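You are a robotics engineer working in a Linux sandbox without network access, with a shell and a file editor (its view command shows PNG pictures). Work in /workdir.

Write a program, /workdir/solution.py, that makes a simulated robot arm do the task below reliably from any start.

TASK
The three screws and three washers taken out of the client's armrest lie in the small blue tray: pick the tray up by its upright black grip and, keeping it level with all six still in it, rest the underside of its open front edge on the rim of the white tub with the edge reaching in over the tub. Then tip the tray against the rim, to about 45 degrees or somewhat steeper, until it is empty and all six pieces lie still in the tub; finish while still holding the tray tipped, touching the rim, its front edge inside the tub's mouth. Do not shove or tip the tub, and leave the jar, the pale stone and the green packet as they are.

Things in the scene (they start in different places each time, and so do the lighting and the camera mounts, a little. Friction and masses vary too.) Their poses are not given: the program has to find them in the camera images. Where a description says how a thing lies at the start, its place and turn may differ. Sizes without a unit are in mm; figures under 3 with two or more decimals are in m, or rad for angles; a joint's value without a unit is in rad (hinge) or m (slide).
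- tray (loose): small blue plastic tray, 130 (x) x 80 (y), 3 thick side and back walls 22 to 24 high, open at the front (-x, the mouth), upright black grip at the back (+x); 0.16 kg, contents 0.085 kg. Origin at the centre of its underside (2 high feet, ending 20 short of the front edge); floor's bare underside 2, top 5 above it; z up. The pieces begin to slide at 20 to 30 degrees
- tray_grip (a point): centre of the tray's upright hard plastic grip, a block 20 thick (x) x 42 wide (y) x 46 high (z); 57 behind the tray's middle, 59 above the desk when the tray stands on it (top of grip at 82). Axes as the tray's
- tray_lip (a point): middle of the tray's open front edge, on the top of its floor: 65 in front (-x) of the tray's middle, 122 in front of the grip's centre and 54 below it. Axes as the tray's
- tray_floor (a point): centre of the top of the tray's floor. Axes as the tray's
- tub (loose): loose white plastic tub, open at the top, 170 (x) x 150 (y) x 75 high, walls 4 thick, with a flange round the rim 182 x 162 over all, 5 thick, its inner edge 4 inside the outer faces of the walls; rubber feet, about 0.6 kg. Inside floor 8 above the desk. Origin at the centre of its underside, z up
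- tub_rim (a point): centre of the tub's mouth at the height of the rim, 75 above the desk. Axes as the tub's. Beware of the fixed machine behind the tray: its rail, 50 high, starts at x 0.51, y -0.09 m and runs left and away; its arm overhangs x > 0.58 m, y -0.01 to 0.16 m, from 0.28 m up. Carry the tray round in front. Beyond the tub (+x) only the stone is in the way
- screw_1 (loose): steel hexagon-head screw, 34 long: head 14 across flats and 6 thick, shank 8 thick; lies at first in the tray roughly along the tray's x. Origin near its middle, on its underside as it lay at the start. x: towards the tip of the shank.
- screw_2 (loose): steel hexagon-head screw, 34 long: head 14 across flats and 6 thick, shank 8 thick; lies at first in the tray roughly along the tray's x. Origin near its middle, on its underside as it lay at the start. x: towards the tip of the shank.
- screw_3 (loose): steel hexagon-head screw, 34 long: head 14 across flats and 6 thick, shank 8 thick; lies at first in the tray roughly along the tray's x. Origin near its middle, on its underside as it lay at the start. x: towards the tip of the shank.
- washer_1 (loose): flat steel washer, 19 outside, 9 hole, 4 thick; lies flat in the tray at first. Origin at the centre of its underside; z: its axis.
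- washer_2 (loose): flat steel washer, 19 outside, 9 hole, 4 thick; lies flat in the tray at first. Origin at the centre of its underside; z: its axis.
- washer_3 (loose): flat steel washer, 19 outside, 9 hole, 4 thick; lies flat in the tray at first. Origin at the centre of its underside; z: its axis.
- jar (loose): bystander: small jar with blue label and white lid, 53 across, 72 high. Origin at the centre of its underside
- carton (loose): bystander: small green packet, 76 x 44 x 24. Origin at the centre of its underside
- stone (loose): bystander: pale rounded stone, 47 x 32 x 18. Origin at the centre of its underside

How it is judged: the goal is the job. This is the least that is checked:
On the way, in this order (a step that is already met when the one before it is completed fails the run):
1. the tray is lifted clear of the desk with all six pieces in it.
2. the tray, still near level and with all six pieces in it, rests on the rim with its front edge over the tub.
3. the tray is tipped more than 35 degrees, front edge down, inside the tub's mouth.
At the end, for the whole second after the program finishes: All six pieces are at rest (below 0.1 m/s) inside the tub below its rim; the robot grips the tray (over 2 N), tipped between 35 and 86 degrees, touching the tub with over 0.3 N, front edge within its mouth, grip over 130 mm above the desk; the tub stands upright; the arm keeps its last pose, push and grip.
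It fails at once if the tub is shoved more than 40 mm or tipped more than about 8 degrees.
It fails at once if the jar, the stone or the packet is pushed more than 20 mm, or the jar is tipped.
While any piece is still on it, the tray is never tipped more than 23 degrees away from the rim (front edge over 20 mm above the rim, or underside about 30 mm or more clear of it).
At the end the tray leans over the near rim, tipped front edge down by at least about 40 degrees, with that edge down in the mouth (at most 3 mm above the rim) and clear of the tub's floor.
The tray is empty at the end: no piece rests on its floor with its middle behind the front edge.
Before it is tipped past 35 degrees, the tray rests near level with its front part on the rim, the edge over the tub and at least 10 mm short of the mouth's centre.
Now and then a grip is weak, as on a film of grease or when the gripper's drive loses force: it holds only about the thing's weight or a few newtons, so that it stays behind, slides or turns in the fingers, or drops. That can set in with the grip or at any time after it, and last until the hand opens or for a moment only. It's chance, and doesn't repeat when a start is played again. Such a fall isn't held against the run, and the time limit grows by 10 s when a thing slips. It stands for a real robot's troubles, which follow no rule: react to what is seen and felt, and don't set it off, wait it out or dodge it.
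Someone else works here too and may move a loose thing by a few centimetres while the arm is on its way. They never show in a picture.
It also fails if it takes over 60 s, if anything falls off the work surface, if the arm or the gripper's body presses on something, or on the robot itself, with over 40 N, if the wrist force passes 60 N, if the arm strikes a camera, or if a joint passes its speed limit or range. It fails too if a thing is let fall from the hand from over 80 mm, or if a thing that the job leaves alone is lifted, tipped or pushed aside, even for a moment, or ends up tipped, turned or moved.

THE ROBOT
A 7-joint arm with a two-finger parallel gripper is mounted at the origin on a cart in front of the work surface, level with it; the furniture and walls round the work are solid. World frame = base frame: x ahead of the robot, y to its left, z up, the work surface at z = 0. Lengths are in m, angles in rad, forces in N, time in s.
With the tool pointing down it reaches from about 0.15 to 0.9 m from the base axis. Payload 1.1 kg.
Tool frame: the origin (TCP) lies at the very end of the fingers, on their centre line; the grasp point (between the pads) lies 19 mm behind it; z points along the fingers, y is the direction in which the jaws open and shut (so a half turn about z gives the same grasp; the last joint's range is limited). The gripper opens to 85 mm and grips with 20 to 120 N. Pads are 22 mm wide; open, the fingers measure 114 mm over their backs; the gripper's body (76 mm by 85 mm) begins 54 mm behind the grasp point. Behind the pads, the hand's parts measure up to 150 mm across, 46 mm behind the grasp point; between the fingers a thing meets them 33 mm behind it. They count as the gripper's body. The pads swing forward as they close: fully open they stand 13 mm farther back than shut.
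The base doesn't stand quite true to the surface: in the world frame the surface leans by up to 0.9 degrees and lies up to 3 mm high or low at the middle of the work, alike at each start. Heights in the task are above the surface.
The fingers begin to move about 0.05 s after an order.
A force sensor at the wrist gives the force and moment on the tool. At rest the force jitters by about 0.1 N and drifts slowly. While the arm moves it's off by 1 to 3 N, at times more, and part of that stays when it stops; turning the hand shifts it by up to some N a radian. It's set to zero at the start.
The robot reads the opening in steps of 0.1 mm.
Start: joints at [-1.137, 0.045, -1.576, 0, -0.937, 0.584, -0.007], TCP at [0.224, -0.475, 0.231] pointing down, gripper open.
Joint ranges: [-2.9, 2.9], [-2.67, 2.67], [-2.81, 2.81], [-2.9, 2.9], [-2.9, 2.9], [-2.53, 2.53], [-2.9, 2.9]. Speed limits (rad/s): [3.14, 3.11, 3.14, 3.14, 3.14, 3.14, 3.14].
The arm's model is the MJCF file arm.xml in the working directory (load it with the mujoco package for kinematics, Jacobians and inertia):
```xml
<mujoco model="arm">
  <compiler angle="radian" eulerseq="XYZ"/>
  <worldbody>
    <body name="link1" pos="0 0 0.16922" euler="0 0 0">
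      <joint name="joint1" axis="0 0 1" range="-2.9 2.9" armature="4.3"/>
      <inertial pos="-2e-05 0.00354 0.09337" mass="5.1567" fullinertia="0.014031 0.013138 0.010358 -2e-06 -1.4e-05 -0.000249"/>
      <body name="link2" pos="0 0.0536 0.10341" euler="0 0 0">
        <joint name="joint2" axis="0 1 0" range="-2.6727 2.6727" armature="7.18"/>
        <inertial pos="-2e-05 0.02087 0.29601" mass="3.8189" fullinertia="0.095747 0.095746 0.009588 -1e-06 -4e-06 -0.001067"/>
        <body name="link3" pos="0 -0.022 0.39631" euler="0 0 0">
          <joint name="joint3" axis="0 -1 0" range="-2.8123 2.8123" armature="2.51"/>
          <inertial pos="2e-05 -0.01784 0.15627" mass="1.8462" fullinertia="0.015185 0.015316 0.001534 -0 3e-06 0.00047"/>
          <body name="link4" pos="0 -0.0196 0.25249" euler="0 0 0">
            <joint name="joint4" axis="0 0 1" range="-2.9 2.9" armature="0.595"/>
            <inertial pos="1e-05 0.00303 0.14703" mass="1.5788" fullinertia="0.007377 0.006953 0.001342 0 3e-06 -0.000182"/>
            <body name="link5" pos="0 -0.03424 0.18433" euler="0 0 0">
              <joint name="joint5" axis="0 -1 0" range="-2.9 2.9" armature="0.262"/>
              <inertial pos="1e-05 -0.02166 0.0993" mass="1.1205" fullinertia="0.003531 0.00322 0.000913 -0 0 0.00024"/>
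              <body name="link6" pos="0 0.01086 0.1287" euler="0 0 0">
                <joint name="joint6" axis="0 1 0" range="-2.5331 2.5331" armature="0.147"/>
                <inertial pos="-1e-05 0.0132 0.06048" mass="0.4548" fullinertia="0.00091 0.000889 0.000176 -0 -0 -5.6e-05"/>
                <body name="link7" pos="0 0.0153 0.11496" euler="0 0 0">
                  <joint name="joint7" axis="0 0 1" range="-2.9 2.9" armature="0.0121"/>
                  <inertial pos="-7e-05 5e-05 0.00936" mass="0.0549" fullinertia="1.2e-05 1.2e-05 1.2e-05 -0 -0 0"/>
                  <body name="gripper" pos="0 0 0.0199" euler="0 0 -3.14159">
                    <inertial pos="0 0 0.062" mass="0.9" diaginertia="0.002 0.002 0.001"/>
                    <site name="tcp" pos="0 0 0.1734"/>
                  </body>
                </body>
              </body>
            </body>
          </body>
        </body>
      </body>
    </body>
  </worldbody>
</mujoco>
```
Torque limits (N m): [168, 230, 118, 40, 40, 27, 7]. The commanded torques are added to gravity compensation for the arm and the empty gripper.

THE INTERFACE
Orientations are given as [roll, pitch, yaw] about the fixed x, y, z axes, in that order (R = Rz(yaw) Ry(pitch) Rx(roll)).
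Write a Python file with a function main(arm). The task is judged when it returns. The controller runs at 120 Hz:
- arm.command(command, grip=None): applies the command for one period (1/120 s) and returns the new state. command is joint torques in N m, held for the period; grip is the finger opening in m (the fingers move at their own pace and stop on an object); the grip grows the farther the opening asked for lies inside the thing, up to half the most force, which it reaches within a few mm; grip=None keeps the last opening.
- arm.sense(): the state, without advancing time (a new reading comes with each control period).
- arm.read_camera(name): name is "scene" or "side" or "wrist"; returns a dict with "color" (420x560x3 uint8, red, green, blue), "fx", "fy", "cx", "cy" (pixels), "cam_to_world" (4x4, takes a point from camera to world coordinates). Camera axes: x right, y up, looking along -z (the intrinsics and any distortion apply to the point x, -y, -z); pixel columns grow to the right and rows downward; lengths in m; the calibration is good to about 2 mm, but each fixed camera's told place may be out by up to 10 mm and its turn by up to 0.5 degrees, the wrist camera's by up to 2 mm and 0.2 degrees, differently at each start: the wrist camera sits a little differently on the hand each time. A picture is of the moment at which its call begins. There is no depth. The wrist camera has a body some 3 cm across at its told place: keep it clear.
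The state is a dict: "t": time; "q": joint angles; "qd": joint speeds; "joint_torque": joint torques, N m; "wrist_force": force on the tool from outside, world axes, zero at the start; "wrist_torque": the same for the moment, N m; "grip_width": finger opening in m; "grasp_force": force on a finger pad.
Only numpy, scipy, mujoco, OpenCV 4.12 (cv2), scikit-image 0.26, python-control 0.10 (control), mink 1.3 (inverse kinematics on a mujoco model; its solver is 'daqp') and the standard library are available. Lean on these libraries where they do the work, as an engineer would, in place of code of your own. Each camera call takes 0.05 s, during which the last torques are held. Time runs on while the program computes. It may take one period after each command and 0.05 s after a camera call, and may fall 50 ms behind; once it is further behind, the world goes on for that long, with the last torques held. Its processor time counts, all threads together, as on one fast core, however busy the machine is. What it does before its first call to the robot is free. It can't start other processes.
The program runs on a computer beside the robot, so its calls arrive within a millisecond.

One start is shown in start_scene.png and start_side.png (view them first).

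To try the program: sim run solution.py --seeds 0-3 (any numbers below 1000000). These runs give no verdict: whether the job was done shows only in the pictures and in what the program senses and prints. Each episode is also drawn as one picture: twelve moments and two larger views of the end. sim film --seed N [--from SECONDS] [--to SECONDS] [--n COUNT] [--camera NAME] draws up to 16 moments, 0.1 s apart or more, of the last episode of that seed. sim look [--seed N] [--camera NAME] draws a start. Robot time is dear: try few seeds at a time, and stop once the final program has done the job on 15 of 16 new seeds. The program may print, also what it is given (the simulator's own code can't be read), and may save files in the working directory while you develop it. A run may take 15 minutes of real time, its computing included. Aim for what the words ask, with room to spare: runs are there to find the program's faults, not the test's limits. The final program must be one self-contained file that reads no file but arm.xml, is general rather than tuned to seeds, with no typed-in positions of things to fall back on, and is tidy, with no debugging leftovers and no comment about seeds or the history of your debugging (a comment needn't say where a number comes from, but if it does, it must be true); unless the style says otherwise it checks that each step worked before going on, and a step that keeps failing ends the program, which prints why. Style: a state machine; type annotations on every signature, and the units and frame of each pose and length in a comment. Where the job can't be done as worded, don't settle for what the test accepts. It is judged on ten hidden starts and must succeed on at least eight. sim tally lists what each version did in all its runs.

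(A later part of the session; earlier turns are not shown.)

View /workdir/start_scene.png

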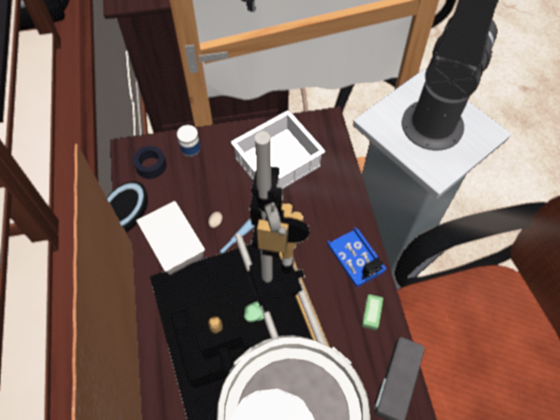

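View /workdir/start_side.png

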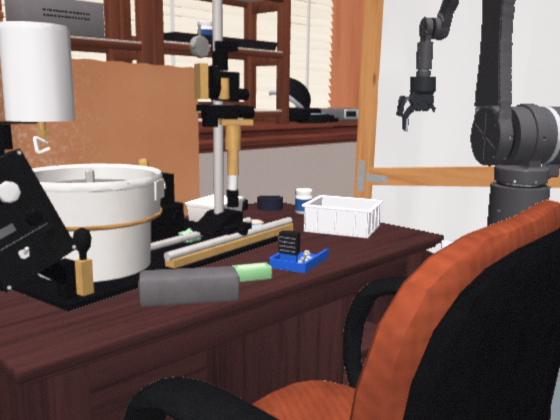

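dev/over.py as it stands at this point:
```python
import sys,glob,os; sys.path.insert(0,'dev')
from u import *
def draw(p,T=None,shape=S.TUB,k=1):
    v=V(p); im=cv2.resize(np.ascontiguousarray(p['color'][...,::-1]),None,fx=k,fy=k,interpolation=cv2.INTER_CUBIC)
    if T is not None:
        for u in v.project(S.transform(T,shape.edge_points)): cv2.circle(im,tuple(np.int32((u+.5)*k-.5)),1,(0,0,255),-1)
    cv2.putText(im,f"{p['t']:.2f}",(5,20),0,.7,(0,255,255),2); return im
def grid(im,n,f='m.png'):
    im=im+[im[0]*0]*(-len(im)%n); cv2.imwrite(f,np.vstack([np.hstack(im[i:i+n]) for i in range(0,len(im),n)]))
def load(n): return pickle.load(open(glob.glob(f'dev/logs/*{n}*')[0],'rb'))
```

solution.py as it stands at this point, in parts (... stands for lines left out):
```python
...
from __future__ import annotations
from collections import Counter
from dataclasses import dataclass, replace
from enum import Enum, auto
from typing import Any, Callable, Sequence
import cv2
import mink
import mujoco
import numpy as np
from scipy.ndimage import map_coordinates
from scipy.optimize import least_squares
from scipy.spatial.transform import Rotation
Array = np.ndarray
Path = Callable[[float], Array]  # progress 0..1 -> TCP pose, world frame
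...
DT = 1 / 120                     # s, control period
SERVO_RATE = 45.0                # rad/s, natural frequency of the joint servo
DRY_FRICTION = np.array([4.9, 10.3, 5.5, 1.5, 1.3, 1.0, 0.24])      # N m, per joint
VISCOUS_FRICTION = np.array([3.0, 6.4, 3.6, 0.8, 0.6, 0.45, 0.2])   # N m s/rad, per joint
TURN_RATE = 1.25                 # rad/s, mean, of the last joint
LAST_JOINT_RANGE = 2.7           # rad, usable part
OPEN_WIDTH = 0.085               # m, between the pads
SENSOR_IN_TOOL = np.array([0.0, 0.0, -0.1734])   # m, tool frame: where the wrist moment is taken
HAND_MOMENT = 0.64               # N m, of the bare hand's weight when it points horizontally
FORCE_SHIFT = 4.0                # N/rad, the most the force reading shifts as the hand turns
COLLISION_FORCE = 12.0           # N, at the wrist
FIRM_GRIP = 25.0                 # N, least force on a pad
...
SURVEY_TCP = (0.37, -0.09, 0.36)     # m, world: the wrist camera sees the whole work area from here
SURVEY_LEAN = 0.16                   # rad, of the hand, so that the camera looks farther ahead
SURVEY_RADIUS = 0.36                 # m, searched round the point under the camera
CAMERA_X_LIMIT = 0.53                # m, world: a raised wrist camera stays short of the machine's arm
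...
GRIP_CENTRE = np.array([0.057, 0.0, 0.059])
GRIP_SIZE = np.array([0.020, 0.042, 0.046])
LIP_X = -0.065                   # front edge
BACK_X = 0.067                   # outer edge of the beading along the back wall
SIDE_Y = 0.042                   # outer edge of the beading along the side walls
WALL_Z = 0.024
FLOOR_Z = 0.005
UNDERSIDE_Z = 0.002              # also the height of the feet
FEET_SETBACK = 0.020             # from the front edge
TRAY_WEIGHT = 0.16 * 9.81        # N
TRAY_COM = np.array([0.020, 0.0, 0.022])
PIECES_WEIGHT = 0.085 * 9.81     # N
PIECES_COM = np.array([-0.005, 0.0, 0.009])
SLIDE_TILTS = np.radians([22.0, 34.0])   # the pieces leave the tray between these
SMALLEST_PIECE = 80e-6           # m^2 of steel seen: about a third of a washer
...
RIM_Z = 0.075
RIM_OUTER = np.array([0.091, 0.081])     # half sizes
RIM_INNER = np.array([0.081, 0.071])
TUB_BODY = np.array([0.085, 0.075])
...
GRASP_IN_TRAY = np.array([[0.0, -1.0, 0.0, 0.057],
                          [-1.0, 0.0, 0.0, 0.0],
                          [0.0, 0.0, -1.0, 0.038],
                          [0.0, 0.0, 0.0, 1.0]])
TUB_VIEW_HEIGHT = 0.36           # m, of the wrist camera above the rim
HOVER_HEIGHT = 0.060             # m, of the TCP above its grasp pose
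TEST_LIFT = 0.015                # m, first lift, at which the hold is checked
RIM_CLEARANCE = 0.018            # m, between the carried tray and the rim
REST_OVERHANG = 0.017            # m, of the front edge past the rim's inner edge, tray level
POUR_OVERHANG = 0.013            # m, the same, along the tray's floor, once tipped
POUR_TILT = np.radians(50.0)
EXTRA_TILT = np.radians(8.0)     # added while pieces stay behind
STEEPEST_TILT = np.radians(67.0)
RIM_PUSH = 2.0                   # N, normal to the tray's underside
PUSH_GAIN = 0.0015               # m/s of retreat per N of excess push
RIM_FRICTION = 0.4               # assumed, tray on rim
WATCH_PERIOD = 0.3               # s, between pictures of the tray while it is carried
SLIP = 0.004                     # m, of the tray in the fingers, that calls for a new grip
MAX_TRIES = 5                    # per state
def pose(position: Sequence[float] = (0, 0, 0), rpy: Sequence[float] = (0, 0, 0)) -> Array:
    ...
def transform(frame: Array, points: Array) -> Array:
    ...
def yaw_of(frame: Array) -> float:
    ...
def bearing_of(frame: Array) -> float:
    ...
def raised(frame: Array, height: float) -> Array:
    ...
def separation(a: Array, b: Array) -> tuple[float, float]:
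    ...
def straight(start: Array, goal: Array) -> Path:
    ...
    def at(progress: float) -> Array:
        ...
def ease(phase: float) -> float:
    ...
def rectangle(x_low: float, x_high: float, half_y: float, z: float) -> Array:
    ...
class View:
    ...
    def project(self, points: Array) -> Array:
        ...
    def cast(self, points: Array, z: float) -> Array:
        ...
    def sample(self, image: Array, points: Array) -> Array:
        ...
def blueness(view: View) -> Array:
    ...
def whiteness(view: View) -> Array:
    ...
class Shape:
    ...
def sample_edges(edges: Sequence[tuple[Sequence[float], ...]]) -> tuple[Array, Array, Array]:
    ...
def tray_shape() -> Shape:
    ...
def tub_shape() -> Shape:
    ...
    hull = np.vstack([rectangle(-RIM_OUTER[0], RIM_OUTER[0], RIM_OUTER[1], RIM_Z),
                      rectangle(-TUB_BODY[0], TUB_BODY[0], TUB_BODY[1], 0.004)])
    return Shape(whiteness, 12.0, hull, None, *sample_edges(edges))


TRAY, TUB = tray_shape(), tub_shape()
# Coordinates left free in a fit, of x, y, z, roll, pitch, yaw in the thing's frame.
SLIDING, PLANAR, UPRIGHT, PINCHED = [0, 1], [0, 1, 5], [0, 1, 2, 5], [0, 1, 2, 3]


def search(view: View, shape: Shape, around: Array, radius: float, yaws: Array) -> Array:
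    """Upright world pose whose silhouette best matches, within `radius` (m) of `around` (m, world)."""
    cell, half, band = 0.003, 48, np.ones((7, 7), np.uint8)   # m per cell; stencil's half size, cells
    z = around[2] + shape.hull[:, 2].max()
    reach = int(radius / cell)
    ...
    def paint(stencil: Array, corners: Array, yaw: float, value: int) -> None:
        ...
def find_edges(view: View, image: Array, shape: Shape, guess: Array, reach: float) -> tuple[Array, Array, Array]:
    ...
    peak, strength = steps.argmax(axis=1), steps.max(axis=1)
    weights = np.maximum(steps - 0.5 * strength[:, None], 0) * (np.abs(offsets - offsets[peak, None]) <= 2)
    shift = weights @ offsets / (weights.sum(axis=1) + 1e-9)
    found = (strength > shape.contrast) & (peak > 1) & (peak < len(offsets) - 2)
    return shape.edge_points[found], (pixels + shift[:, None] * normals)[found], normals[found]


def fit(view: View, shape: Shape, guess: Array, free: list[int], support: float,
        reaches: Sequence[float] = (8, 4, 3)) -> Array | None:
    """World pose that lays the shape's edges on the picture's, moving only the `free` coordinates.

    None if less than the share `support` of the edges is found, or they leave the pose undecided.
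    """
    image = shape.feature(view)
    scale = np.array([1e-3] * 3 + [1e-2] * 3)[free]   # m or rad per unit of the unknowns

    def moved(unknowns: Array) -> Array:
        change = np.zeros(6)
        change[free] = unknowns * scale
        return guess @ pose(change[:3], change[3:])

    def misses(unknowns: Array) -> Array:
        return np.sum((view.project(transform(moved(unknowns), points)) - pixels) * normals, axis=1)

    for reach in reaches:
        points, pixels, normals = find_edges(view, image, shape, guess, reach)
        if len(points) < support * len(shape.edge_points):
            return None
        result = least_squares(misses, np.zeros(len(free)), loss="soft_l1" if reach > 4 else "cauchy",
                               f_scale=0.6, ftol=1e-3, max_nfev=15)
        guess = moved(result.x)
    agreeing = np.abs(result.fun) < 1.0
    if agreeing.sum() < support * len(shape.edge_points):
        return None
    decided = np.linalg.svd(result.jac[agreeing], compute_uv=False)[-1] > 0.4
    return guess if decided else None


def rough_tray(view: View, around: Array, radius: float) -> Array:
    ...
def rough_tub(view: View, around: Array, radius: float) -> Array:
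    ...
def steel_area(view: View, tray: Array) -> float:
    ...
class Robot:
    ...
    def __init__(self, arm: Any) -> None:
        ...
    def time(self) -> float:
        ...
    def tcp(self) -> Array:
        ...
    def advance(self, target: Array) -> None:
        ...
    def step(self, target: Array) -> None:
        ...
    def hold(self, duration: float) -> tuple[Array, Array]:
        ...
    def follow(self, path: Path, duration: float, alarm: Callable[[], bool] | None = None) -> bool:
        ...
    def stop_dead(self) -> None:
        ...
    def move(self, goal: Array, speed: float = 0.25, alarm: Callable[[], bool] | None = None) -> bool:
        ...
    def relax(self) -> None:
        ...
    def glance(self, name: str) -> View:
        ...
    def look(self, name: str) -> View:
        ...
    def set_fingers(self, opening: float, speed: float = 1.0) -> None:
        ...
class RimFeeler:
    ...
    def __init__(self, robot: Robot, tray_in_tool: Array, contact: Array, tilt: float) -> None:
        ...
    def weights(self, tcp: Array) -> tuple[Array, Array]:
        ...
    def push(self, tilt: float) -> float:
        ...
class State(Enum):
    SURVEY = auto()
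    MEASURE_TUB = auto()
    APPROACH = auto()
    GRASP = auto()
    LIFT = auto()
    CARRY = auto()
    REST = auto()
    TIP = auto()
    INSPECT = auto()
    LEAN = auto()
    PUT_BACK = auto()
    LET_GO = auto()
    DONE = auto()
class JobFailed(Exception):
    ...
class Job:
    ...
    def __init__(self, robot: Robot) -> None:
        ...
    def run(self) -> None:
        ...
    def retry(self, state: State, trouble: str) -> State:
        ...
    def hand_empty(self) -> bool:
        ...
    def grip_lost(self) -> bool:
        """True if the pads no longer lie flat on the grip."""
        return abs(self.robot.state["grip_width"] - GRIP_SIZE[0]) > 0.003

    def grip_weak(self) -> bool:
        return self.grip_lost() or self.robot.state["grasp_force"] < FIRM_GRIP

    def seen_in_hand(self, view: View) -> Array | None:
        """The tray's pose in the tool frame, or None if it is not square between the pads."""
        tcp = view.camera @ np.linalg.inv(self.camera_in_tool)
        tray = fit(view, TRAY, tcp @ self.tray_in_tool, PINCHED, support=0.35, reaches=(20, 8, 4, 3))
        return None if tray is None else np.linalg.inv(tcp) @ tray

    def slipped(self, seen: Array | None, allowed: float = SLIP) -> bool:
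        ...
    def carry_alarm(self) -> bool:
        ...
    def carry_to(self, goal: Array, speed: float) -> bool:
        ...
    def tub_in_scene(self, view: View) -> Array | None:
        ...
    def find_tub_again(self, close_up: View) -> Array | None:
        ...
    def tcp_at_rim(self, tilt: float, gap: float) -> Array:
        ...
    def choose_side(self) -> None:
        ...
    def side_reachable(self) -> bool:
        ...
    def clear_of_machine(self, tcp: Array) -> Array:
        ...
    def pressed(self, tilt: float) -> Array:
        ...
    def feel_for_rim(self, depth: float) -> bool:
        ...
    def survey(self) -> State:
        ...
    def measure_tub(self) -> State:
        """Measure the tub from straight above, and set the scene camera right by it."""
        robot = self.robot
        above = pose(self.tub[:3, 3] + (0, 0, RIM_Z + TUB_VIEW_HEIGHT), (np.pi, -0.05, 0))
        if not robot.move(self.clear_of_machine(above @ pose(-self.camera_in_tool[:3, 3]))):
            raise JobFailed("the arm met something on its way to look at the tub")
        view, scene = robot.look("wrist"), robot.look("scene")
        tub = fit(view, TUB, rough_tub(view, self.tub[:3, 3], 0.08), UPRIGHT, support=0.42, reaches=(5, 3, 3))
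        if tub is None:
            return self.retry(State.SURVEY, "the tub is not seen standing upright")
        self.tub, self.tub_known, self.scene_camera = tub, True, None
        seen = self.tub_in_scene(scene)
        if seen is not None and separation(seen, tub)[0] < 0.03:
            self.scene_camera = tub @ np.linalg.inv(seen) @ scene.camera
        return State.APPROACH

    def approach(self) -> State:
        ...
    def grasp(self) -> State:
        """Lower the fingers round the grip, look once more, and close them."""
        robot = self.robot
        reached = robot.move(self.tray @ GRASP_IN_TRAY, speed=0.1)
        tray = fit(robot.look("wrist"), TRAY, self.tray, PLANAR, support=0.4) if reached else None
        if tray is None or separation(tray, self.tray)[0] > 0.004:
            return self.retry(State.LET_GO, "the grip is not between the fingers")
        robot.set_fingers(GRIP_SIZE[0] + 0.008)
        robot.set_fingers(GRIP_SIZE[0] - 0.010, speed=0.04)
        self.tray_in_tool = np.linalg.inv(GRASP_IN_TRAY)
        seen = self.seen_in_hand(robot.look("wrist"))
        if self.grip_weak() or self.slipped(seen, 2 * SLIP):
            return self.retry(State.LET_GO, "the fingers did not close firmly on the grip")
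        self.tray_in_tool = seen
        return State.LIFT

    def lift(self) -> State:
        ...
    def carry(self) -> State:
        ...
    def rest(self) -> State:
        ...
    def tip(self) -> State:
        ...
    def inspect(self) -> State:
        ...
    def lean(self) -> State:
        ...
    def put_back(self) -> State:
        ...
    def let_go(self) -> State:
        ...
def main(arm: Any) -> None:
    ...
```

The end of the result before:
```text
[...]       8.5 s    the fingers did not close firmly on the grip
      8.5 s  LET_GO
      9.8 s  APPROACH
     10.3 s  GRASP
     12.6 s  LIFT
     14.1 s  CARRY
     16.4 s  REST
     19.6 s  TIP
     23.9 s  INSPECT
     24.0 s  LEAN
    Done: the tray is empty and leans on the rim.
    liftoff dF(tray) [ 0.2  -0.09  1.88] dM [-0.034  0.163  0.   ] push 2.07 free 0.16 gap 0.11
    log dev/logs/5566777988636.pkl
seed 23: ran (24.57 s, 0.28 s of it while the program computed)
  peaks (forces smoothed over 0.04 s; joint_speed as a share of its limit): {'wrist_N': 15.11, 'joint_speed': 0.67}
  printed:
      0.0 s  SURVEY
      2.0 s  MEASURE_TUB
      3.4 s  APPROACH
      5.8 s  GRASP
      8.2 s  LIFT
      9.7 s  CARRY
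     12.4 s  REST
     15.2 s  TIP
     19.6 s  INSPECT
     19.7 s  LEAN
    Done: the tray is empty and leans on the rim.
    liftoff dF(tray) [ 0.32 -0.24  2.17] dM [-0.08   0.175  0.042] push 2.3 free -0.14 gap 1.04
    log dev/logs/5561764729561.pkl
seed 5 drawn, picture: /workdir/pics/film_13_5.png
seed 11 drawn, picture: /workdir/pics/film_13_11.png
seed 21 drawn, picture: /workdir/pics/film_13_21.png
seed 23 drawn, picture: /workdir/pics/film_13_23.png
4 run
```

```bash
cd /workdir; cat > dev/ana.py <<'E'
import sys,re; sys.path.insert(0,'dev')
from over import *
from dataclasses import replace
def sup(v,shape,T):
    pts,px,n=S.find_edges(v,shape.feature(v),shape,T,3); r=np.sum((v.project(S.transform(T,pts))-px)*n,1); return round((abs(r)<1).sum()/len(shape.edge_points),2).item()
txt=open(sys.argv[1]).read(); ims=[]
for seed,name in re.findall(r'seed (\d+): .*?log dev/logs/(\d+)',txt,re.S):
    L,P=load(name); print('seed',seed,name)
    cit=np.linalg.inv(fk(P[0]['q']))@P[0]['cam_to_world']
    tub=P[3]['tub']; print('  tub',sh(tub),'sup',sup(V(P[1]),S.TUB,tub),'rough err',np.round(S.separation(P[1]['tub'],tub),3),'scene',None if P[3]['corr'] is None else (sup(replace(V(P[2]),camera=P[3]['corr']),S.TUB,tub),np.round(S.separation(P[3]['corr'],P[2]['cam_to_world']),4)))
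    print('  tray',sh(P[-1]['tray']),'rough err',np.round(S.separation(P[3]['tray'],P[4]['tray']),3),'sup',sup(V(P[3]),S.TRAY,P[4]['tray']),'side',round(np.degrees(S.yaw_of(P[-1]['tub']@P[-1]['side']))))
    out=[];sups=[]
    for i,p in enumerate(P):
        l=min(L,key=lambda l:abs(l['t']-p['t'])); v=V(p)
        if p['name']=='wrist' and l['grip_width']<.025:
            tcp=v.camera@np.linalg.inv(cit); f=S.fit(v,S.TRAY,tcp@p['hold'],S.PINCHED,.35,(20,8,4,3))
            c=np.array([[S.LIP_X,-S.SIDE_Y,S.FLOOR_Z],[S.LIP_X,S.SIDE_Y,S.FLOOR_Z]])
            out.append(None if f is None else round(np.linalg.norm(S.transform(f,c)-S.transform(tcp@p['hold'],c),axis=1).max().item()*1e3,1))
            if f is not None: sups.append(sup(v,S.TRAY,f)); st=S.steel_area(v,f)
            if i+1<len(P) and P[i+1]['name']=='scene':
                n=S.fit(v,S.TUB,p['tub'],S.SLIDING,.04); E=p['tub']@p['side']
                print('  close-up',round(p['t'],1),None if n is None else (np.round((n[:3,3]-p['tub'][:3,3])@E[:3,:3]*1e3,1),sup(v,S.TUB,n)),'steel',round(st*1e6)); im=draw(p,n if n is not None else p['tub'])
    ims+=[draw(P[1],tub),im,draw(P[-1])]
    print('  hold',out,'min sup',min(sups),'last steel',round(st*1e6))
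    T=[l for l in L if .001<l.get('tilt',0)<.87]; pu=np.convolve([l['push'] for l in T],np.ones(6)/6,'valid'); g=np.array([l['gap'] for l in T])*1e3
    print('  dz touch',round((P[-1]['tub'][2,3]-tub[2,3])*1e3,1),'push',pu.min().round(1),pu.max().round(1),'gap',g.min().round(1),g.max().round(1),'shift',round(T[-1]['shift'],1),'max err mm',round(max(np.linalg.norm(fk(l['q'])[:3,3]-fk(l['qr'])[:3,3]) for l in L[1:])*1e3,1), 'min grasp',round(min(l['grasp_force'] for l in L if l['grip_width']<.021 and fk(l['q'])[2,3]>.045)))
grid(ims[:12],3); 
if len(ims)>12: grid(ims[12:24],3,'m3.png')
E
python dev/ana.py dev/out2.txt; python - <<'E'
import sys; sys.path.insert(0,'dev')
from over import *
L,P=load('5566777988636')
for l in [l for l in L if 7.9<l['t']<8.6][::6]: print(round(l['t'],3),round(l['grip_width']*1e3,1),round(l['grasp_force'],1),l['wrist_force'])
E
```

View /workdir/m.png

```text
seed 5 5562345030836
  tub ([547.0, -262.1, 3.3], [0.0, 0.0, 160.18]) sup 0.97 rough err [0.008 0.038] scene (0.6, array([0.007 , 0.0009]))
  tray ([446.9, 168.4, -0.8], [0.0, 0.0, 72.15]) rough err [0.001 0.037] sup 0.84 side 161
  close-up 12.6 (array([ 1.8, -2. ,  0. ]), 0.11) steel 1380
  close-up 15.9 (array([ 0.2, -0.1,  0. ]), 0.09) steel 1381
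  hold [2.2, 0.6, 0.7, 0.6, 0.6, 0.5, 0.7, 0.6, 0.5, 0.6, 0.9, 2.8, 2.2, 2.3, 2.4, 2.4, 2.0, 1.4] min sup 0.48 last steel 0
  dz touch -0.5 push 1.1 3.7 gap -0.9 0.1 shift 0.3 max err mm 0.5 min grasp 58
seed 11 5561908133953
  tub ([456.6, -296.4, 3.3], [0.0, 0.0, 152.16]) sup 0.93 rough err [0.005 0.003] scene (0.75, array([0.0065, 0.0033]))
  tray ([462.6, 141.1, -0.4], [0.0, 0.0, 80.47]) rough err [0.001 0.008] sup 0.88 side 153
  close-up 12.5 (array([-1.6, -0.7,  0. ]), 0.11) steel 1656
  close-up 15.0 (array([0.1, 0.1, 0. ]), 0.07) steel 1654
  hold [2.4, 0.4, 0.5, 0.5, 0.5, 0.5, 0.5, 0.5, 0.5, 0.6, 1.2, 2.8, 2.9, 2.5, 3.1, 2.7, 2.3] min sup 0.48 last steel 0
  dz touch 1.6 push 1.3 2.8 gap -0.9 0.1 shift 0.1 max err mm 0.6 min grasp 58
seed 21 5566777988636
  tub ([480.6, -236.7, 4.5], [0.0, 0.0, 151.36]) sup 1.0 rough err [0.005 0.011] scene (0.72, array([0.0033, 0.0041]))
  tray ([456.6, 50.1, 1.6], [0.0, 0.0, 62.98]) rough err [0.001 0.034] sup 0.88 side 152
  close-up 16.3 (array([ 1.2, -1.6,  0. ]), 0.12) steel 1427
  close-up 19.4 (array([0.2, 0. , 0. ]), 0.08) steel 1421
  hold [1.7, 1.8, 0.5, 0.5, 0.6, 0.6, 0.5, 0.5, 0.5, 0.5, 0.5, 2.9, 2.5, 2.5, 2.6, 2.6, 2.3, 1.0] min sup 0.41 last steel 0
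  dz touch -0.2 push 1.3 3.4 gap -0.8 0.1 shift -0.1 max err mm 0.6 min grasp 58
seed 23 5561764729561
  tub ([478.0, -223.2, 5.6], [0.0, 0.0, -2.37]) sup 1.0 rough err [0.006 0.007] scene (0.74, array([0.0103, 0.0023]))
  tray ([456.7, 137.3, 1.7], [0.0, 0.0, 81.22]) rough err [0.002 0.021] sup 0.88 side 178
  close-up 12.2 (array([-1.1, -0.2,  0. ]), 0.09) steel 1685
  close-up 15.1 (array([0.1, 0.2, 0. ]), 0.06) steel 1673
  hold [2.0, 0.4, 0.4, 0.4, 0.5, 0.4, 0.4, 0.4, 0.5, 0.6, 1.9, 1.9, 2.2, 2.2, 2.2, 2.2, 2.1, 2.1] min sup 0.49 last steel 0
  dz touch 1.0 push 1.3 3.6 gap -0.6 0.9 shift 0.4 max err mm 0.7 min grasp 58
7.908 23.6 0.9 [1.2522 2.3425 1.1912]
7.958 21.6 1.5 [1.8598 3.0954 2.9578]
8.008 19.8 20.1 [1.3523 4.6547 9.5614]
8.058 19.3 57.9 [-0.0995  4.8739 15.4122]
8.108 19.3 58.1 [ 0.3124  4.5951 10.6483]
8.158 19.3 58.2 [0.6528 4.2833 8.1323]
8.208 19.3 58.4 [0.5225 1.5073 4.4979]
8.258 19.7 31.7 [0.2947 0.1452 3.0294]
8.308 19.8 11.7 [-0.0516 -0.8362  0.5983]
8.358 19.8 9.9 [-0.1823 -1.0219  0.0681]
8.408 20.0 9.6 [ 0.0045 -0.6584  0.1759]
8.508 20.0 9.6 [ 0.0404 -0.784   0.3214]
8.558 21.2 0.0 [-0.0815  0.1872 -0.1387]
```

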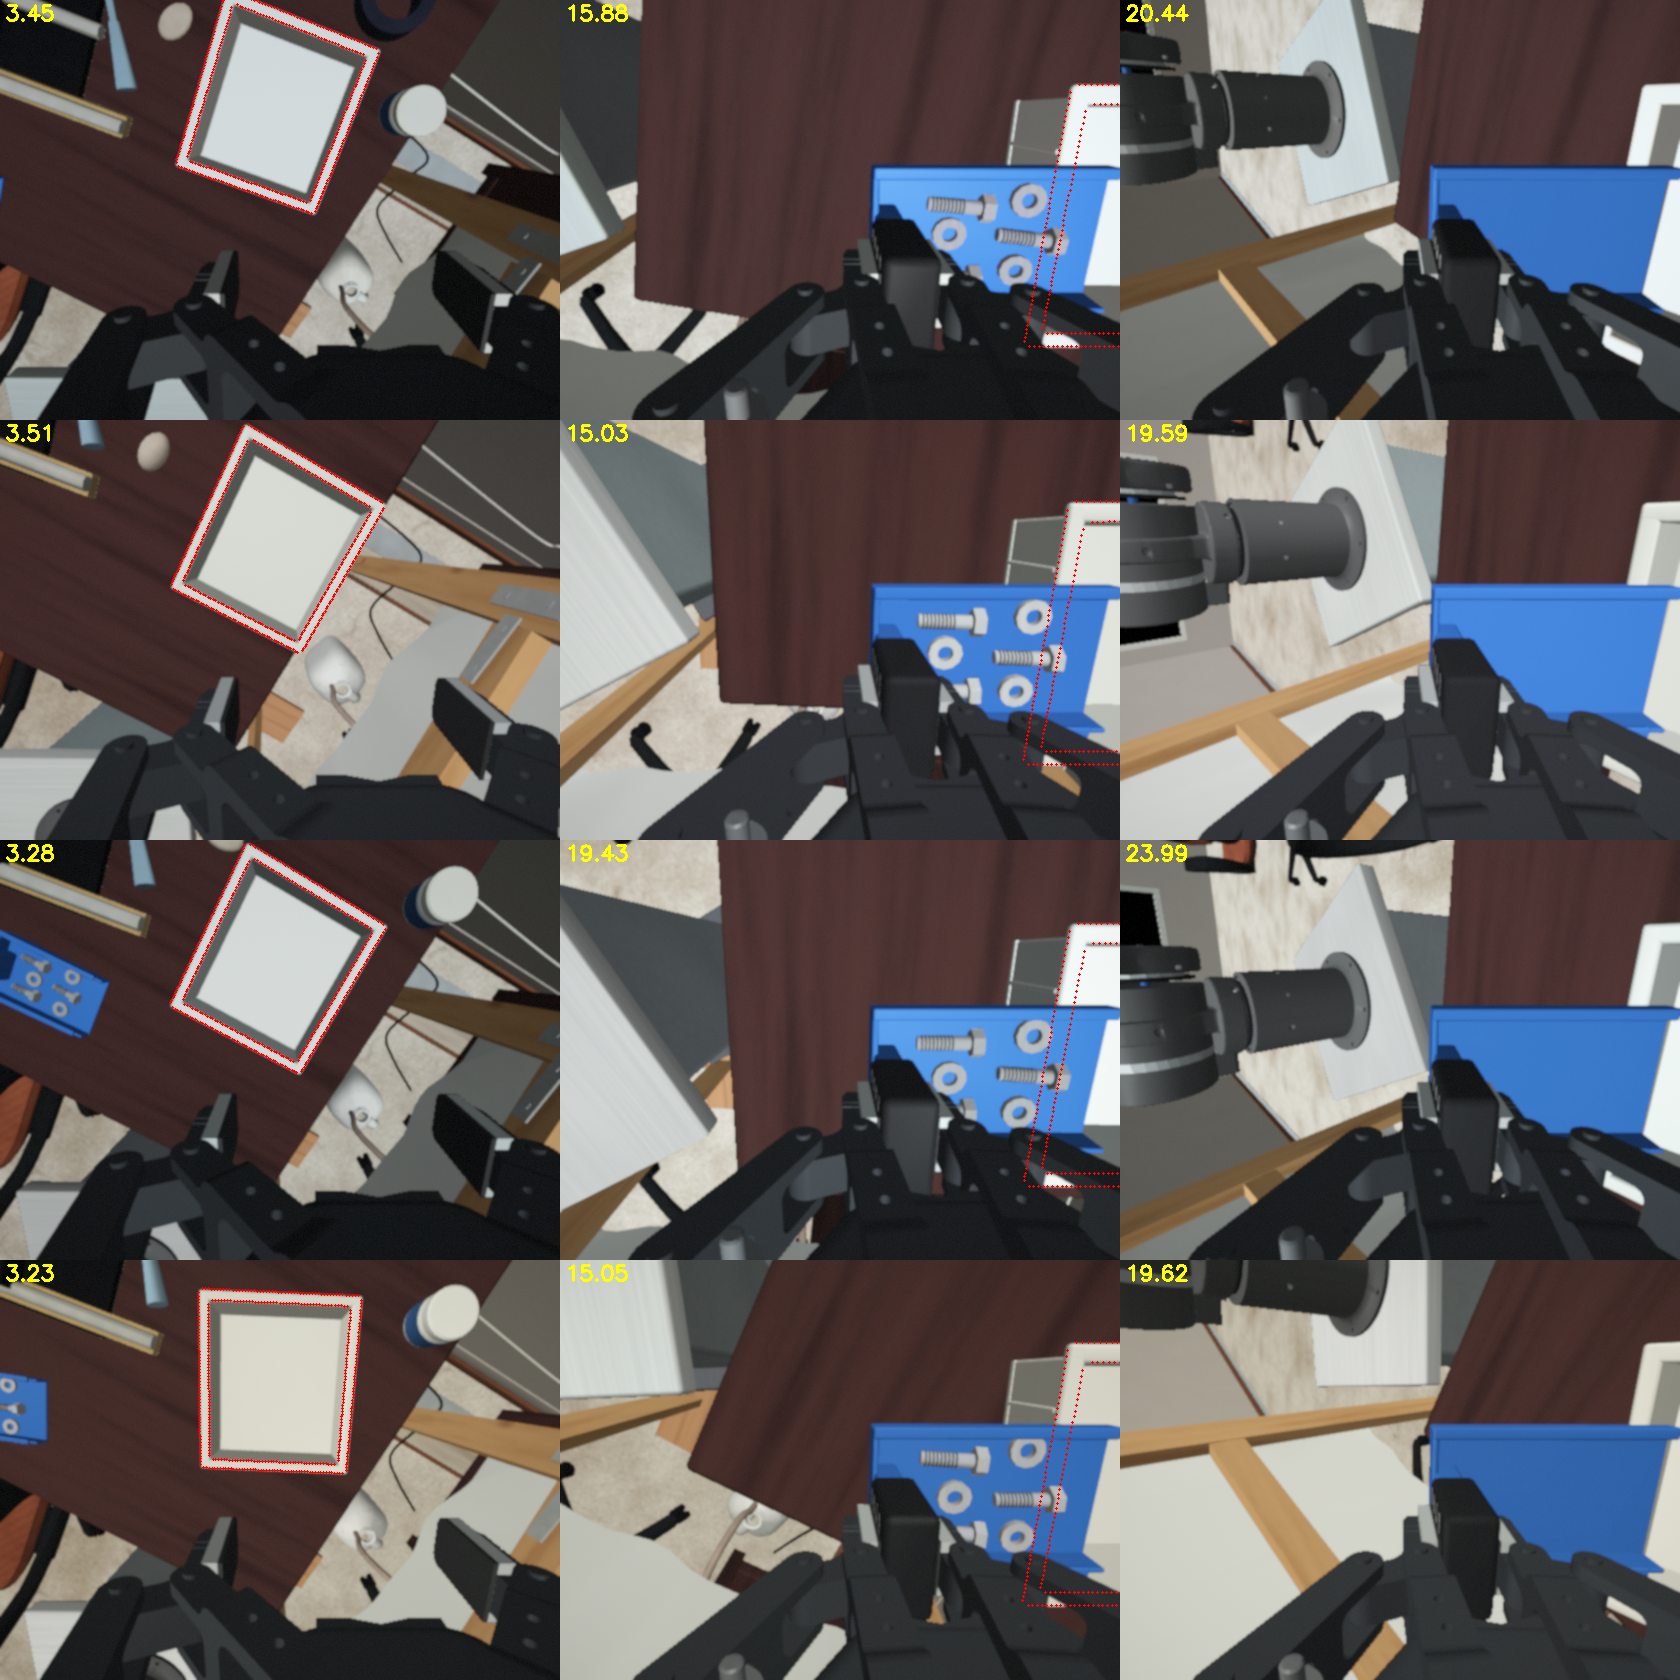

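```bash
cd /workdir; cat > dev/feat.py <<'E'
import sys,re; sys.path.insert(0,'dev')
from over import *
from dataclasses import replace
lin=lambda c,g:255*(c/255)**g
F={'cur':S.blueness,'noclip':lambda v:v.color[...,2]-v.color[...,0],
 'lin2.2':lambda v:lin(v.color[...,2],2.2)-lin(v.color[...,0],2.2),
 'B-G':lambda v:v.color[...,2]-v.color[...,1],
 'B-G lin':lambda v:lin(v.color[...,2],2.2)-lin(v.color[...,1],2.2),
 'B-mean':lambda v:v.color[...,2]-v.color[...,:2].mean(2)}
c=np.array([[S.LIP_X,-S.SIDE_Y,S.FLOOR_Z],[S.LIP_X,S.SIDE_Y,S.FLOOR_Z]])
for name in re.findall(r'logs/(\d+)',open('dev/out2.txt').read()):
    L,P=load(name); cit=np.linalg.inv(fk(P[0]['q']))@P[0]['cam_to_world']
    W=[p for p in P if p['name']=='wrist' and min(L,key=lambda l:abs(l['t']-p['t']))['grip_width']<.025][-17:]
    for k,f in F.items():
        T=replace(S.TRAY,feature=f); o=[]
        for p in W:
            v=V(p); tcp=v.camera@np.linalg.inv(cit); g=S.fit(v,T,tcp@P[-1]['hold'],S.PINCHED,.3,(20,8,4,3))
            o.append(np.full((2,3),np.nan) if g is None else S.transform(np.linalg.inv(tcp)@g,c))
        o=np.array(o); print(k.ljust(8),np.round(np.linalg.norm(o-o[2],axis=2).max(1)*1e3,1),np.round(o[2].mean(0)*1e3,1))
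    print()
p=W[-3]; print(p['color'][210,525:560].T); print(W[2]['color'][210,525:560].T)
E
python dev/feat.py
```

```text
cur      [0.1 0.1 0.  0.1 0.2 0.1 0.1 0.4 0.1 0.3 2.3 1.6 1.7 1.8 1.8 1.4 1.6] [  0.1 124.1  33.5]
noclip   [0.6 0.2 0.  0.1 0.3 0.3 0.1 0.4 0.3 0.9 2.8 2.1 2.1 2.3 2.3 1.9 1.5] [  0.7 124.   33.3]
lin2.2   [0.  0.  0.  0.  0.3 0.  0.  0.4 0.1 0.4 1.1 0.9 1.1 1.1 1.1 0.8 2.6] [ -0.8 125.   34.8]
B-G      [0.  0.1 0.  0.9 1.1 0.1 0.9 1.2 0.1 0.3 2.4 1.8 1.8 1.9 1.9 1.5 1.8] [  0.2 124.1  33.1]
B-G lin  [0.  0.  0.  0.  0.3 0.  0.  0.5 0.1 0.4 1.2 1.1 1.2 1.2 1.2 0.9 2.5] [ -0.7 124.8  34.5]
B-mean   [0.6 0.6 0.  0.2 0.3 0.5 0.1 0.5 0.6 0.9 2.7 2.1 2.1 2.2 2.2 1.9 1.7] [  0.8 124.   33.2]

cur      [0.4 0.  0.  0.  0.  0.  0.1 0.1 0.1 0.2 0.9 2.4 2.5 2.1 2.7 2.3 1.9] [  1.4 123.1  32.1]
noclip   [0.4 0.  0.  0.  0.  0.  0.1 0.  0.1 0.2 0.9 2.1 2.  1.9 1.9 1.8 2.2] [  1.6 123.   31.7]
lin2.2   [0.4 0.  0.  0.  0.  0.1 0.2 0.2 0.1 2.1 2.8 3.3 3.5 3.5 3.6 3.5 2.4] [  1.3 123.3  32.4]
B-G      [0.4 0.  0.  0.  0.  0.1 0.1 0.1 0.1 0.1 0.9 3.3 3.8 3.8 4.  3.8 2.4] [  1.9 122.7  31.2]
B-G lin  [0.4 0.  0.  0.  0.  0.2 0.2 0.2 0.1 2.1 2.9 3.3 3.5 3.6 3.6 3.5 1.4] [  1.3 123.3  32.3]
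B-mean   [0.4 0.  0.  0.  0.  0.  0.1 0.1 0.  0.2 0.9 2.2 3.1 3.2 2.1 1.9 2.3] [  1.7 122.9  31.5]

cur      [0.5 0.  0.  0.  0.1 0.  0.  0.  0.  0.1 2.5 2.1 2.2 2.2 2.2 1.9 1. ] [  0.6 123.6  33.4]
noclip   [0.6 0.1 0.  0.1 0.1 0.1 0.  0.  0.  0.2 2.8 2.7 2.8 2.7 2.8 2.  0.7] [  1.1 123.3  33. ]
lin2.2   [0.6 0.  0.  0.  0.  0.  0.  0.  0.  0.  1.2 1.  1.  1.  1.  0.7 2.4] [ -1.  124.6  34.8]
B-G      [0.6 0.1 0.  0.1 0.  0.2 0.4 0.4 0.2 0.5 3.3 2.6 2.8 2.7 2.8 2.4 1.1] [  1.2 123.5  32.9]
B-G lin  [0.6 0.  0.  0.  0.  0.1 0.  0.  0.1 0.1 1.3 1.1 1.1 1.1 1.1 0.8 2.3] [ -0.9 124.5  34.6]
B-mean   [0.6 0.1 0.  0.1 0.2 0.1 0.  0.1 0.  0.1 3.4 2.8 2.9 2.9 2.9 2.1 0.8] [  1.1 123.3  32.8]

cur      [0.  0.  0.  0.  0.  0.  0.1 0.1 0.3 1.5 1.5 1.8 1.8 1.8 1.8 1.7 1.7] [  1.1 122.7  32.1]
noclip   [0.  0.  0.  0.  0.1 0.1 0.1 0.1 0.2 1.7 1.6 1.8 1.8 1.7 1.7 1.7 1.9] [  1.4 122.5  31.7]
lin2.2   [0.  0.  0.  0.  0.1 0.2 0.2 0.1 0.2 1.9 3.7 3.9 4.1 4.1 4.1 4.  1.6] [ -0.2 122.8  32.3]
B-G      [0.  0.  0.  0.  0.1 0.1 0.1 0.1 0.2 1.8 1.8 1.9 2.1 2.  1.9 1.8 2.2] [  1.7 122.3  31.1]
B-G lin  [0.  0.  0.  0.  0.2 0.3 0.2 0.2 0.2 1.8 3.7 4.  4.1 4.2 4.2 4.1 1.6] [ -0.1 122.7  32.1]
B-mean   [0.  0.  0.  0.  0.1 0.1 0.1 0.1 0.2 1.7 1.7 1.8 1.9 1.9 1.8 1.8 2. ] [  1.5 122.4  31.5]

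[[ 50  52  53  50  51  53  52  53  52  53  52  51  51  54  80 132 178 202 210 211 211 211 211 211 211 211 210 210 211 211 211 211 211 210 210]
 [106 106 107 105 106 106 106 106 106 107 107 106 105 107 118 148 183 202 209 210 210 210 210 209 209 209 209 209 210 209 210 209 209 209 210]
 [180 181 181 180 180 181 181 181 181 180 180 180 180 179 180 182 188 194 197 197 197 197 197 196 197 197 196 196 197 196 197 196 197 196 196]]
[[ 82  83  81  83  83  81  81  81  81  81  81  81  81  81  81  82  89  95 100 100 100 100 100  99 102  98  99  99  99  99  98  98  98  97  98]
 [152 153 152 152 152 152 152 151 152 151 152 151 151 151 148 133 106  78  70  69  68  68  68  67  69  67  66  68  68  67  67  67  67  65  65]
 [231 232 231 231 231 231 231 231 231 231 231 230 230 229 225 207 164 104  68  62  62  62  61  61  63  61  61  61  61  61  61  62  60  60  61]]
```

```bash
cd /workdir; sed -i "s/S.PINCHED,.3/[1,2,3],.3/" dev/feat.py; python dev/feat.py | grep -E "^(cur|lin2)"
```

```text
cur      [0.1 0.1 0.  0.  0.2 0.1 0.1 0.3 0.  0.1 1.7 1.3 1.3 1.4 1.4 1.1 1.2] [  0.1 124.1  33.6]
lin2.2   [0.  0.  0.  0.  0.1 0.  0.  0.2 0.1 0.2 0.9 0.8 0.9 0.9 1.  0.6 0.8] [ -0.7 124.1  33.8]
cur      [0.5 0.  0.  0.  0.  0.  0.1 0.1 0.1 0.2 0.4 1.1 1.  0.9 0.9 0.8 0.9] [  1.4 123.2  32.2]
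lin2.2   [0.6 0.  0.  0.  0.  0.1 0.1 0.1 0.1 0.2 0.2 0.5 0.4 0.5 0.5 0.3 0.5] [  1.3 123.2  32.3]
cur      [0.7 0.  0.  0.  0.1 0.  0.  0.  0.  0.1 2.  1.5 1.6 1.6 1.6 1.3 0.8] [  0.6 123.7  33.5]
lin2.2   [0.6 0.  0.  0.  0.  0.  0.  0.  0.  0.  0.9 0.8 0.8 0.8 0.8 0.6 0.8] [ -0.8 123.7  33.7]
cur      [0.  0.  0.  0.  0.1 0.1 0.1 0.1 0.2 1.4 1.2 1.  1.  1.  1.  0.9 0.8] [  1.1 122.8  32.2]
lin2.2   [0.  0.  0.  0.  0.1 0.1 0.1 0.1 0.2 1.9 1.8 1.7 1.7 1.7 1.7 1.6 1.4] [ -0.2 122.8  32.3]
```

```bash
cd /workdir; python - <<'E'
s=open('solution.py').read()
def rep(a,b):
    global s
    assert s.count(a)==1,(s.count(a),a); s=s.replace(a,b)
rep("""SLIDING, PLANAR, UPRIGHT, PINCHED = [0, 1], [0, 1, 5], [0, 1, 2, 5], [0, 1, 2, 3]
""","""SLIDING, PLANAR, UPRIGHT = (0, 1), (0, 1, 5), (0, 1, 2, 5)
PINCHED, SLIPPING = (0, 1, 2, 3), (1, 2, 3)   # flat pads fix the tray's pitch and yaw, and then keep its x
""")
rep("guess: Array, free: list[int], support","guess: Array, free: Sequence[int], support")
rep("[1e-2] * 3)[free]","[1e-2] * 3)[list(free)]")
rep("change[free] =","change[list(free)] =")
rep("def seen_in_hand(self, view: View) ->","def seen_in_hand(self, view: View, free: Sequence[int] = SLIPPING) ->")
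rep("self.tray_in_tool, PINCHED, support=0.35","self.tray_in_tool, free, support=0.3")
rep("""        seen = self.seen_in_hand(robot.look("wrist"))
        if self.grip_weak()""","""        seen = self.seen_in_hand(robot.look("wrist"), PINCHED)
        if self.grip_weak()""")
rep("(np.pi, -0.05, 0))","(np.pi, -0.11, 0))")
open('solution.py','w').write(s)
a=open('dev/ana.py').read().replace("S.PINCHED,.35","S.SLIPPING,.3"); open('dev/ana.py','w').write(a)
E
cat solution.py dev/rec_tail.py > dev/rec.py; sim run dev/rec.py --seeds 12-19 > dev/out3.txt; cat > dev/brief.py <<'E'
import sys,re
for blk in re.split(r'(?m)^(?=seed \d+)',open(sys.argv[1]).read()):
    if 'drawn' in blk[:25] or not blk: continue
    L=blk.splitlines(); print(L[0], re.sub(r'.*limit\): ','',L[1]))
    print('    '+' '.join(re.sub(r' s +',':',l.strip()) for l in L[3:]))
E
python dev/brief.py dev/out3.txt; python dev/ana.py dev/out3.txt
```

```text
seed 12: ran (24.61 s, 0.23 s of it while the program computed) {'wrist_N': 15.59, 'joint_speed': 0.65}
    0.0:SURVEY 2.0:MEASURE_TUB 3.4:APPROACH 5.7:GRASP 8.0:LIFT 9.5:CARRY 12.1:REST 15.3:TIP 19.6:INSPECT 19.7:LEAN Done: the tray is empty and leans on the rim. liftoff dF(tray) [ 0.4  -0.39  2.46] dM [0.002 0.149 0.01 ] push 2.44 free -0.06 gap 1.27 log dev/logs/5674008066473.pkl
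seed 13: ran (24.72 s, 0.24 s of it while the program computed) {'wrist_N': 14.08, 'joint_speed': 0.66}
    0.0:SURVEY 2.0:MEASURE_TUB 3.3:APPROACH 5.9:GRASP 8.2:LIFT 9.8:CARRY 12.5:REST 15.4:TIP 19.7:INSPECT 19.8:LEAN Done: the tray is empty and leans on the rim. liftoff dF(tray) [0.51 0.12 2.06] dM [-0.001  0.112 -0.006] push 2.14 free 0.07 gap 0.21 log dev/logs/5671923317522.pkl
seed 14: ran (24.45 s, 0.26 s of it while the program computed) {'wrist_N': 13.01, 'joint_speed': 0.3}
    0.0:SURVEY 2.0:MEASURE_TUB 3.5:APPROACH 6.1:GRASP 8.4:LIFT 9.9:CARRY 11.7:REST 15.0:TIP 19.4:INSPECT 19.5:LEAN Done: the tray is empty and leans on the rim. liftoff dF(tray) [-0.09  0.11  1.34] dM [ 0.006  0.164 -0.013] push 1.35 free 0.05 gap 0.18 log dev/logs/5671569496239.pkl
seed 15: ran (24.02 s, 0.23 s of it while the program computed) {'wrist_N': 12.78, 'joint_speed': 0.6}
    0.0:SURVEY 2.0:MEASURE_TUB 3.3:APPROACH 5.8:GRASP 8.1:LIFT 9.6:CARRY 11.7:REST 14.7:TIP 19.1:INSPECT 19.2:LEAN Done: the tray is empty and leans on the rim. liftoff dF(tray) [ 0.13 -0.1   1.45] dM [ 0.005  0.128 -0.002] push 1.91 free 0.08 gap 2.42 log dev/logs/5673878117610.pkl
seed 16: ran (24.25 s, 0.21 s of it while the program computed) {'wrist_N': 12.35, 'joint_speed': 0.55}
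    0.0:SURVEY 2.0:MEASURE_TUB 3.8:APPROACH 6.3:GRASP 8.6:LIFT 10.1:CARRY 12.1:REST 15.0:TIP 19.3:INSPECT 19.4:LEAN Done: the tray is empty and leans on the rim. liftoff dF(tray) [ 0.26 -0.06  1.9 ] dM [-0.015  0.143  0.002] push 1.66 free -0.03 gap 0.48 log dev/logs/5708071571037.pkl
seed 17: ran (24.44 s, 0.23 s of it while the program computed) {'wrist_N': 13.68, 'joint_speed': 0.62}
    0.0:SURVEY 2.0:MEASURE_TUB 3.5:APPROACH 6.0:GRASP 8.3:LIFT 9.8:CARRY 11.9:REST 15.1:TIP 19.4:INSPECT 19.6:LEAN Done: the tray is empty and leans on the rim. liftoff dF(tray) [0.1  0.04 1.69] dM [-0.015  0.13  -0.   ] push 1.55 free 0.28 gap 0.7 log dev/logs/5707575974933.pkl
seed 18: ran (24.76 s, 0.25 s of it while the program computed) {'wrist_N': 14.26, 'joint_speed': 0.55}
    0.0:SURVEY 2.0:MEASURE_TUB 3.5:APPROACH 6.2:GRASP 8.5:LIFT 10.0:CARRY 12.3:REST 15.5:TIP 19.8:INSPECT 19.9:LEAN Done: the tray is empty and leans on the rim. liftoff dF(tray) [ 0.48 -0.12  1.98] dM [0.003 0.104 0.001] push 1.71 free -0.01 gap 0.86 log dev/logs/5711996485015.pkl
seed 19: ran (24.61 s, 0.25 s of it while the program computed) {'wrist_N': 12.09, 'joint_speed': 0.64}
    0.0:SURVEY 2.0:MEASURE_TUB 3.6:APPROACH 6.0:GRASP 8.3:LIFT 9.8:CARRY 12.0:REST 15.3:TIP 19.6:INSPECT 19.7:LEAN Done: the tray is empty and leans on the rim. liftoff dF(tray) [ 0.28 -0.    2.1 ] dM [-0.027  0.144  0.001] push 2.22 free 0.22 gap 1.1 log dev/logs/5710561441938.pkl
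seed 12 5674008066473
  tub ([383.1, -231.4, 5.1], [0.0, 0.0, 170.0]) sup 1.0 rough err [0.006 0.   ] scene (0.79, array([0.0077, 0.0038]))
  tray ([467.7, 61.2, 1.7], [0.0, 0.0, 84.4]) rough err [0.003 0.011] sup 0.9 side 170
  close-up 11.9 (array([ 1. , -0.5,  0. ]), 0.11) steel 1485
  close-up 15.1 (array([0.1, 0.2, 0. ]), 0.08) steel 1499
  hold [2.1, 0.5, 0.6, 0.6, 0.6, 0.6, 0.6, 0.6, 0.6, 0.8, 1.8, 1.7, 1.8, 1.8, 1.8, 1.8, 1.6, 1.5] min sup 0.39 last steel 0
  dz touch -0.1 push 1.4 3.6 gap -0.5 1.1 shift -0.2 max err mm 0.6 min grasp 58
seed 13 5671923317522
  tub ([402.5, -209.6, 4.7], [0.0, 0.0, 160.13]) sup 1.0 rough err [0.006 0.002] scene (0.77, array([0.0052, 0.0063]))
  tray ([434.9, 184.8, 0.7], [0.0, 0.0, 60.04]) rough err [0.002 0.001] sup 0.82 side 160
  close-up 12.4 (array([ 0. , -1.9,  0. ]), 0.11) steel 1605
  close-up 15.2 (array([0.1, 0.1, 0. ]), 0.07) steel 1606
  hold [3.9, 0.5, 0.6, 0.6, 0.6, 0.6, 0.6, 0.7, 0.6, 0.5, 0.5, 1.9, 1.7, 2.3, 2.4, 1.7, 1.4, 1.4] min sup 0.41 last steel 0
  dz touch 0.6 push 1.1 3.6 gap -0.8 0.1 shift -0.1 max err mm 0.7 min grasp 58
seed 14 5671569496239
  tub ([484.2, -235.1, 4.1], [0.0, 0.0, 6.72]) sup 1.0 rough err [0.004 0.013] scene (0.71, array([0.0161, 0.004 ]))
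  tray ([485.5, 192.0, -0.1], [0.0, 0.0, 126.31]) rough err [0.004 0.064] sup 0.85 side 97
  close-up 11.5 (array([ 0.6, -0.1,  0. ]), 0.11) steel 1445
  close-up 14.8 (array([ 0.2, -0.3,  0. ]), 0.09) steel 1450
  hold [2.5, 0.4, 0.4, 0.4, 0.4, 0.4, 0.4, 0.4, 0.6, 0.9, 1.4, 1.3, 1.3, 1.2, 0.7] min sup 0.39 last steel 0
  dz touch -0.7 push 1.4 4.0 gap -0.6 0.1 shift -0.1 max err mm 0.5 min grasp 59
seed 15 5673878117610
  tub ([391.3, -198.2, 4.6], [0.0, 0.0, 147.09]) sup 1.0 rough err [0.005 0.016] scene (0.74, array([0.0074, 0.0091]))
  tray ([456.3, 162.2, 2.4], [0.0, 0.0, 91.73]) rough err [0.005 0.03 ] sup 0.81 side 147
  close-up 11.5 (array([1.1, 0.7, 0. ]), 0.13) steel 1448
  close-up 14.6 (array([0.1, 0.1, 0. ]), 0.08) steel 1435
  hold [1.7, 0.6, 0.6, 0.6, 0.6, 0.6, 0.6, 0.6, 0.6, 0.8, 2.1, 1.9, 2.0, 2.0, 1.6, 2.3] min sup 0.43 last steel 0
  dz touch -0.1 push 1.4 5.0 gap -0.3 2.1 shift 0.3 max err mm 0.7 min grasp 58
seed 16 5708071571037
  tub ([489.5, -318.5, 4.8], [0.0, 0.0, 150.1]) sup 1.0 rough err [0.007 0.002] scene (0.86, array([0.023 , 0.0037]))
  tray ([455.3, 58.0, 2.3], [0.0, 0.0, 110.57]) rough err [0.004 0.01 ] sup 0.83 side 150
  close-up 11.9 (array([-0.9,  0.2,  0. ]), 0.12) steel 1519
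  close-up 14.8 (array([ 0.1, -0. ,  0. ]), 0.07) steel 1524
  hold [1.6, 0.7, 0.7, 0.7, 0.7, 0.7, 1.1, 1.1, 1.2, 1.3, 2.1, 2.0, 2.1, 2.0, 1.8, 1.8] min sup 0.39 last steel 0
  dz touch 0.6 push 1.3 3.6 gap -0.7 0.2 shift 0.2 max err mm 0.7 min grasp 59
seed 17 5707575974933
  tub ([483.1, -242.8, 5.3], [0.0, 0.0, 154.63]) sup 1.0 rough err [0.006 0.011] scene (0.69, array([0.0082, 0.0061]))
  tray ([454.2, 142.2, 2.0], [0.0, 0.0, 99.03]) rough err [0.003 0.017] sup 0.83 side 155
  close-up 11.8 (array([ 1.5, -1.2,  0. ]), 0.11) steel 1477
  close-up 14.9 (array([0.2, 0.2, 0. ]), 0.09) steel 1477
  hold [1.5, 0.6, 0.6, 0.6, 0.6, 0.6, 0.6, 0.6, 0.6, 0.6, 2.0, 1.8, 1.7, 1.7, 1.6, 1.4] min sup 0.46 last steel 0
  dz touch -0.3 push 1.3 3.9 gap -0.6 0.4 shift -0.0 max err mm 0.7 min grasp 59
seed 18 5711996485015
  tub ([478.1, -253.6, 5.3], [0.0, 0.0, 158.42]) sup 1.0 rough err [0.007 0.007] scene (0.73, array([0.0174, 0.0071]))
  tray ([479.4, 157.5, 1.2], [0.0, 0.0, 112.01]) rough err [0.003 0.052] sup 0.86 side 158
  close-up 12.1 (array([-0.9, -0. ,  0. ]), 0.11) steel 1492
  close-up 15.3 (array([0.2, 0.2, 0. ]), 0.07) steel 1493
  hold [2.4, 0.5, 0.5, 0.5, 0.5, 0.5, 0.5, 0.5, 0.5, 0.8, 0.7, 1.5, 1.4, 1.5, 1.6, 1.2, 0.9] min sup 0.53 last steel 0
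  dz touch -0.2 push 1.3 3.7 gap -0.7 0.6 shift -0.1 max err mm 0.7 min grasp 59
seed 19 5710561441938
  tub ([490.1, -258.1, 4.1], [0.0, 0.0, 160.3]) sup 1.0 rough err [0.005 0.005] scene (0.56, array([0.0061, 0.0021]))
  tray ([442.7, 87.8, 0.4], [0.0, 0.0, 91.3]) rough err [0.003 0.023] sup 0.82 side 161
  close-up 11.8 (array([1.3, 0.9, 0. ]), 0.12) steel 1597
  close-up 15.1 (array([0.1, 0.1, 0. ]), 0.07) steel 1571
  hold [1.3, 0.7, 0.8, 0.8, 0.8, 0.9, 0.8, 0.9, 0.9, 0.8, 2.3, 2.2, 2.1, 2.2, 1.8, 1.4] min sup 0.42 last steel 0
  dz touch -0.3 push 1.4 4.4 gap -0.4 0.8 shift 0.3 max err mm 0.6 min grasp 58
```

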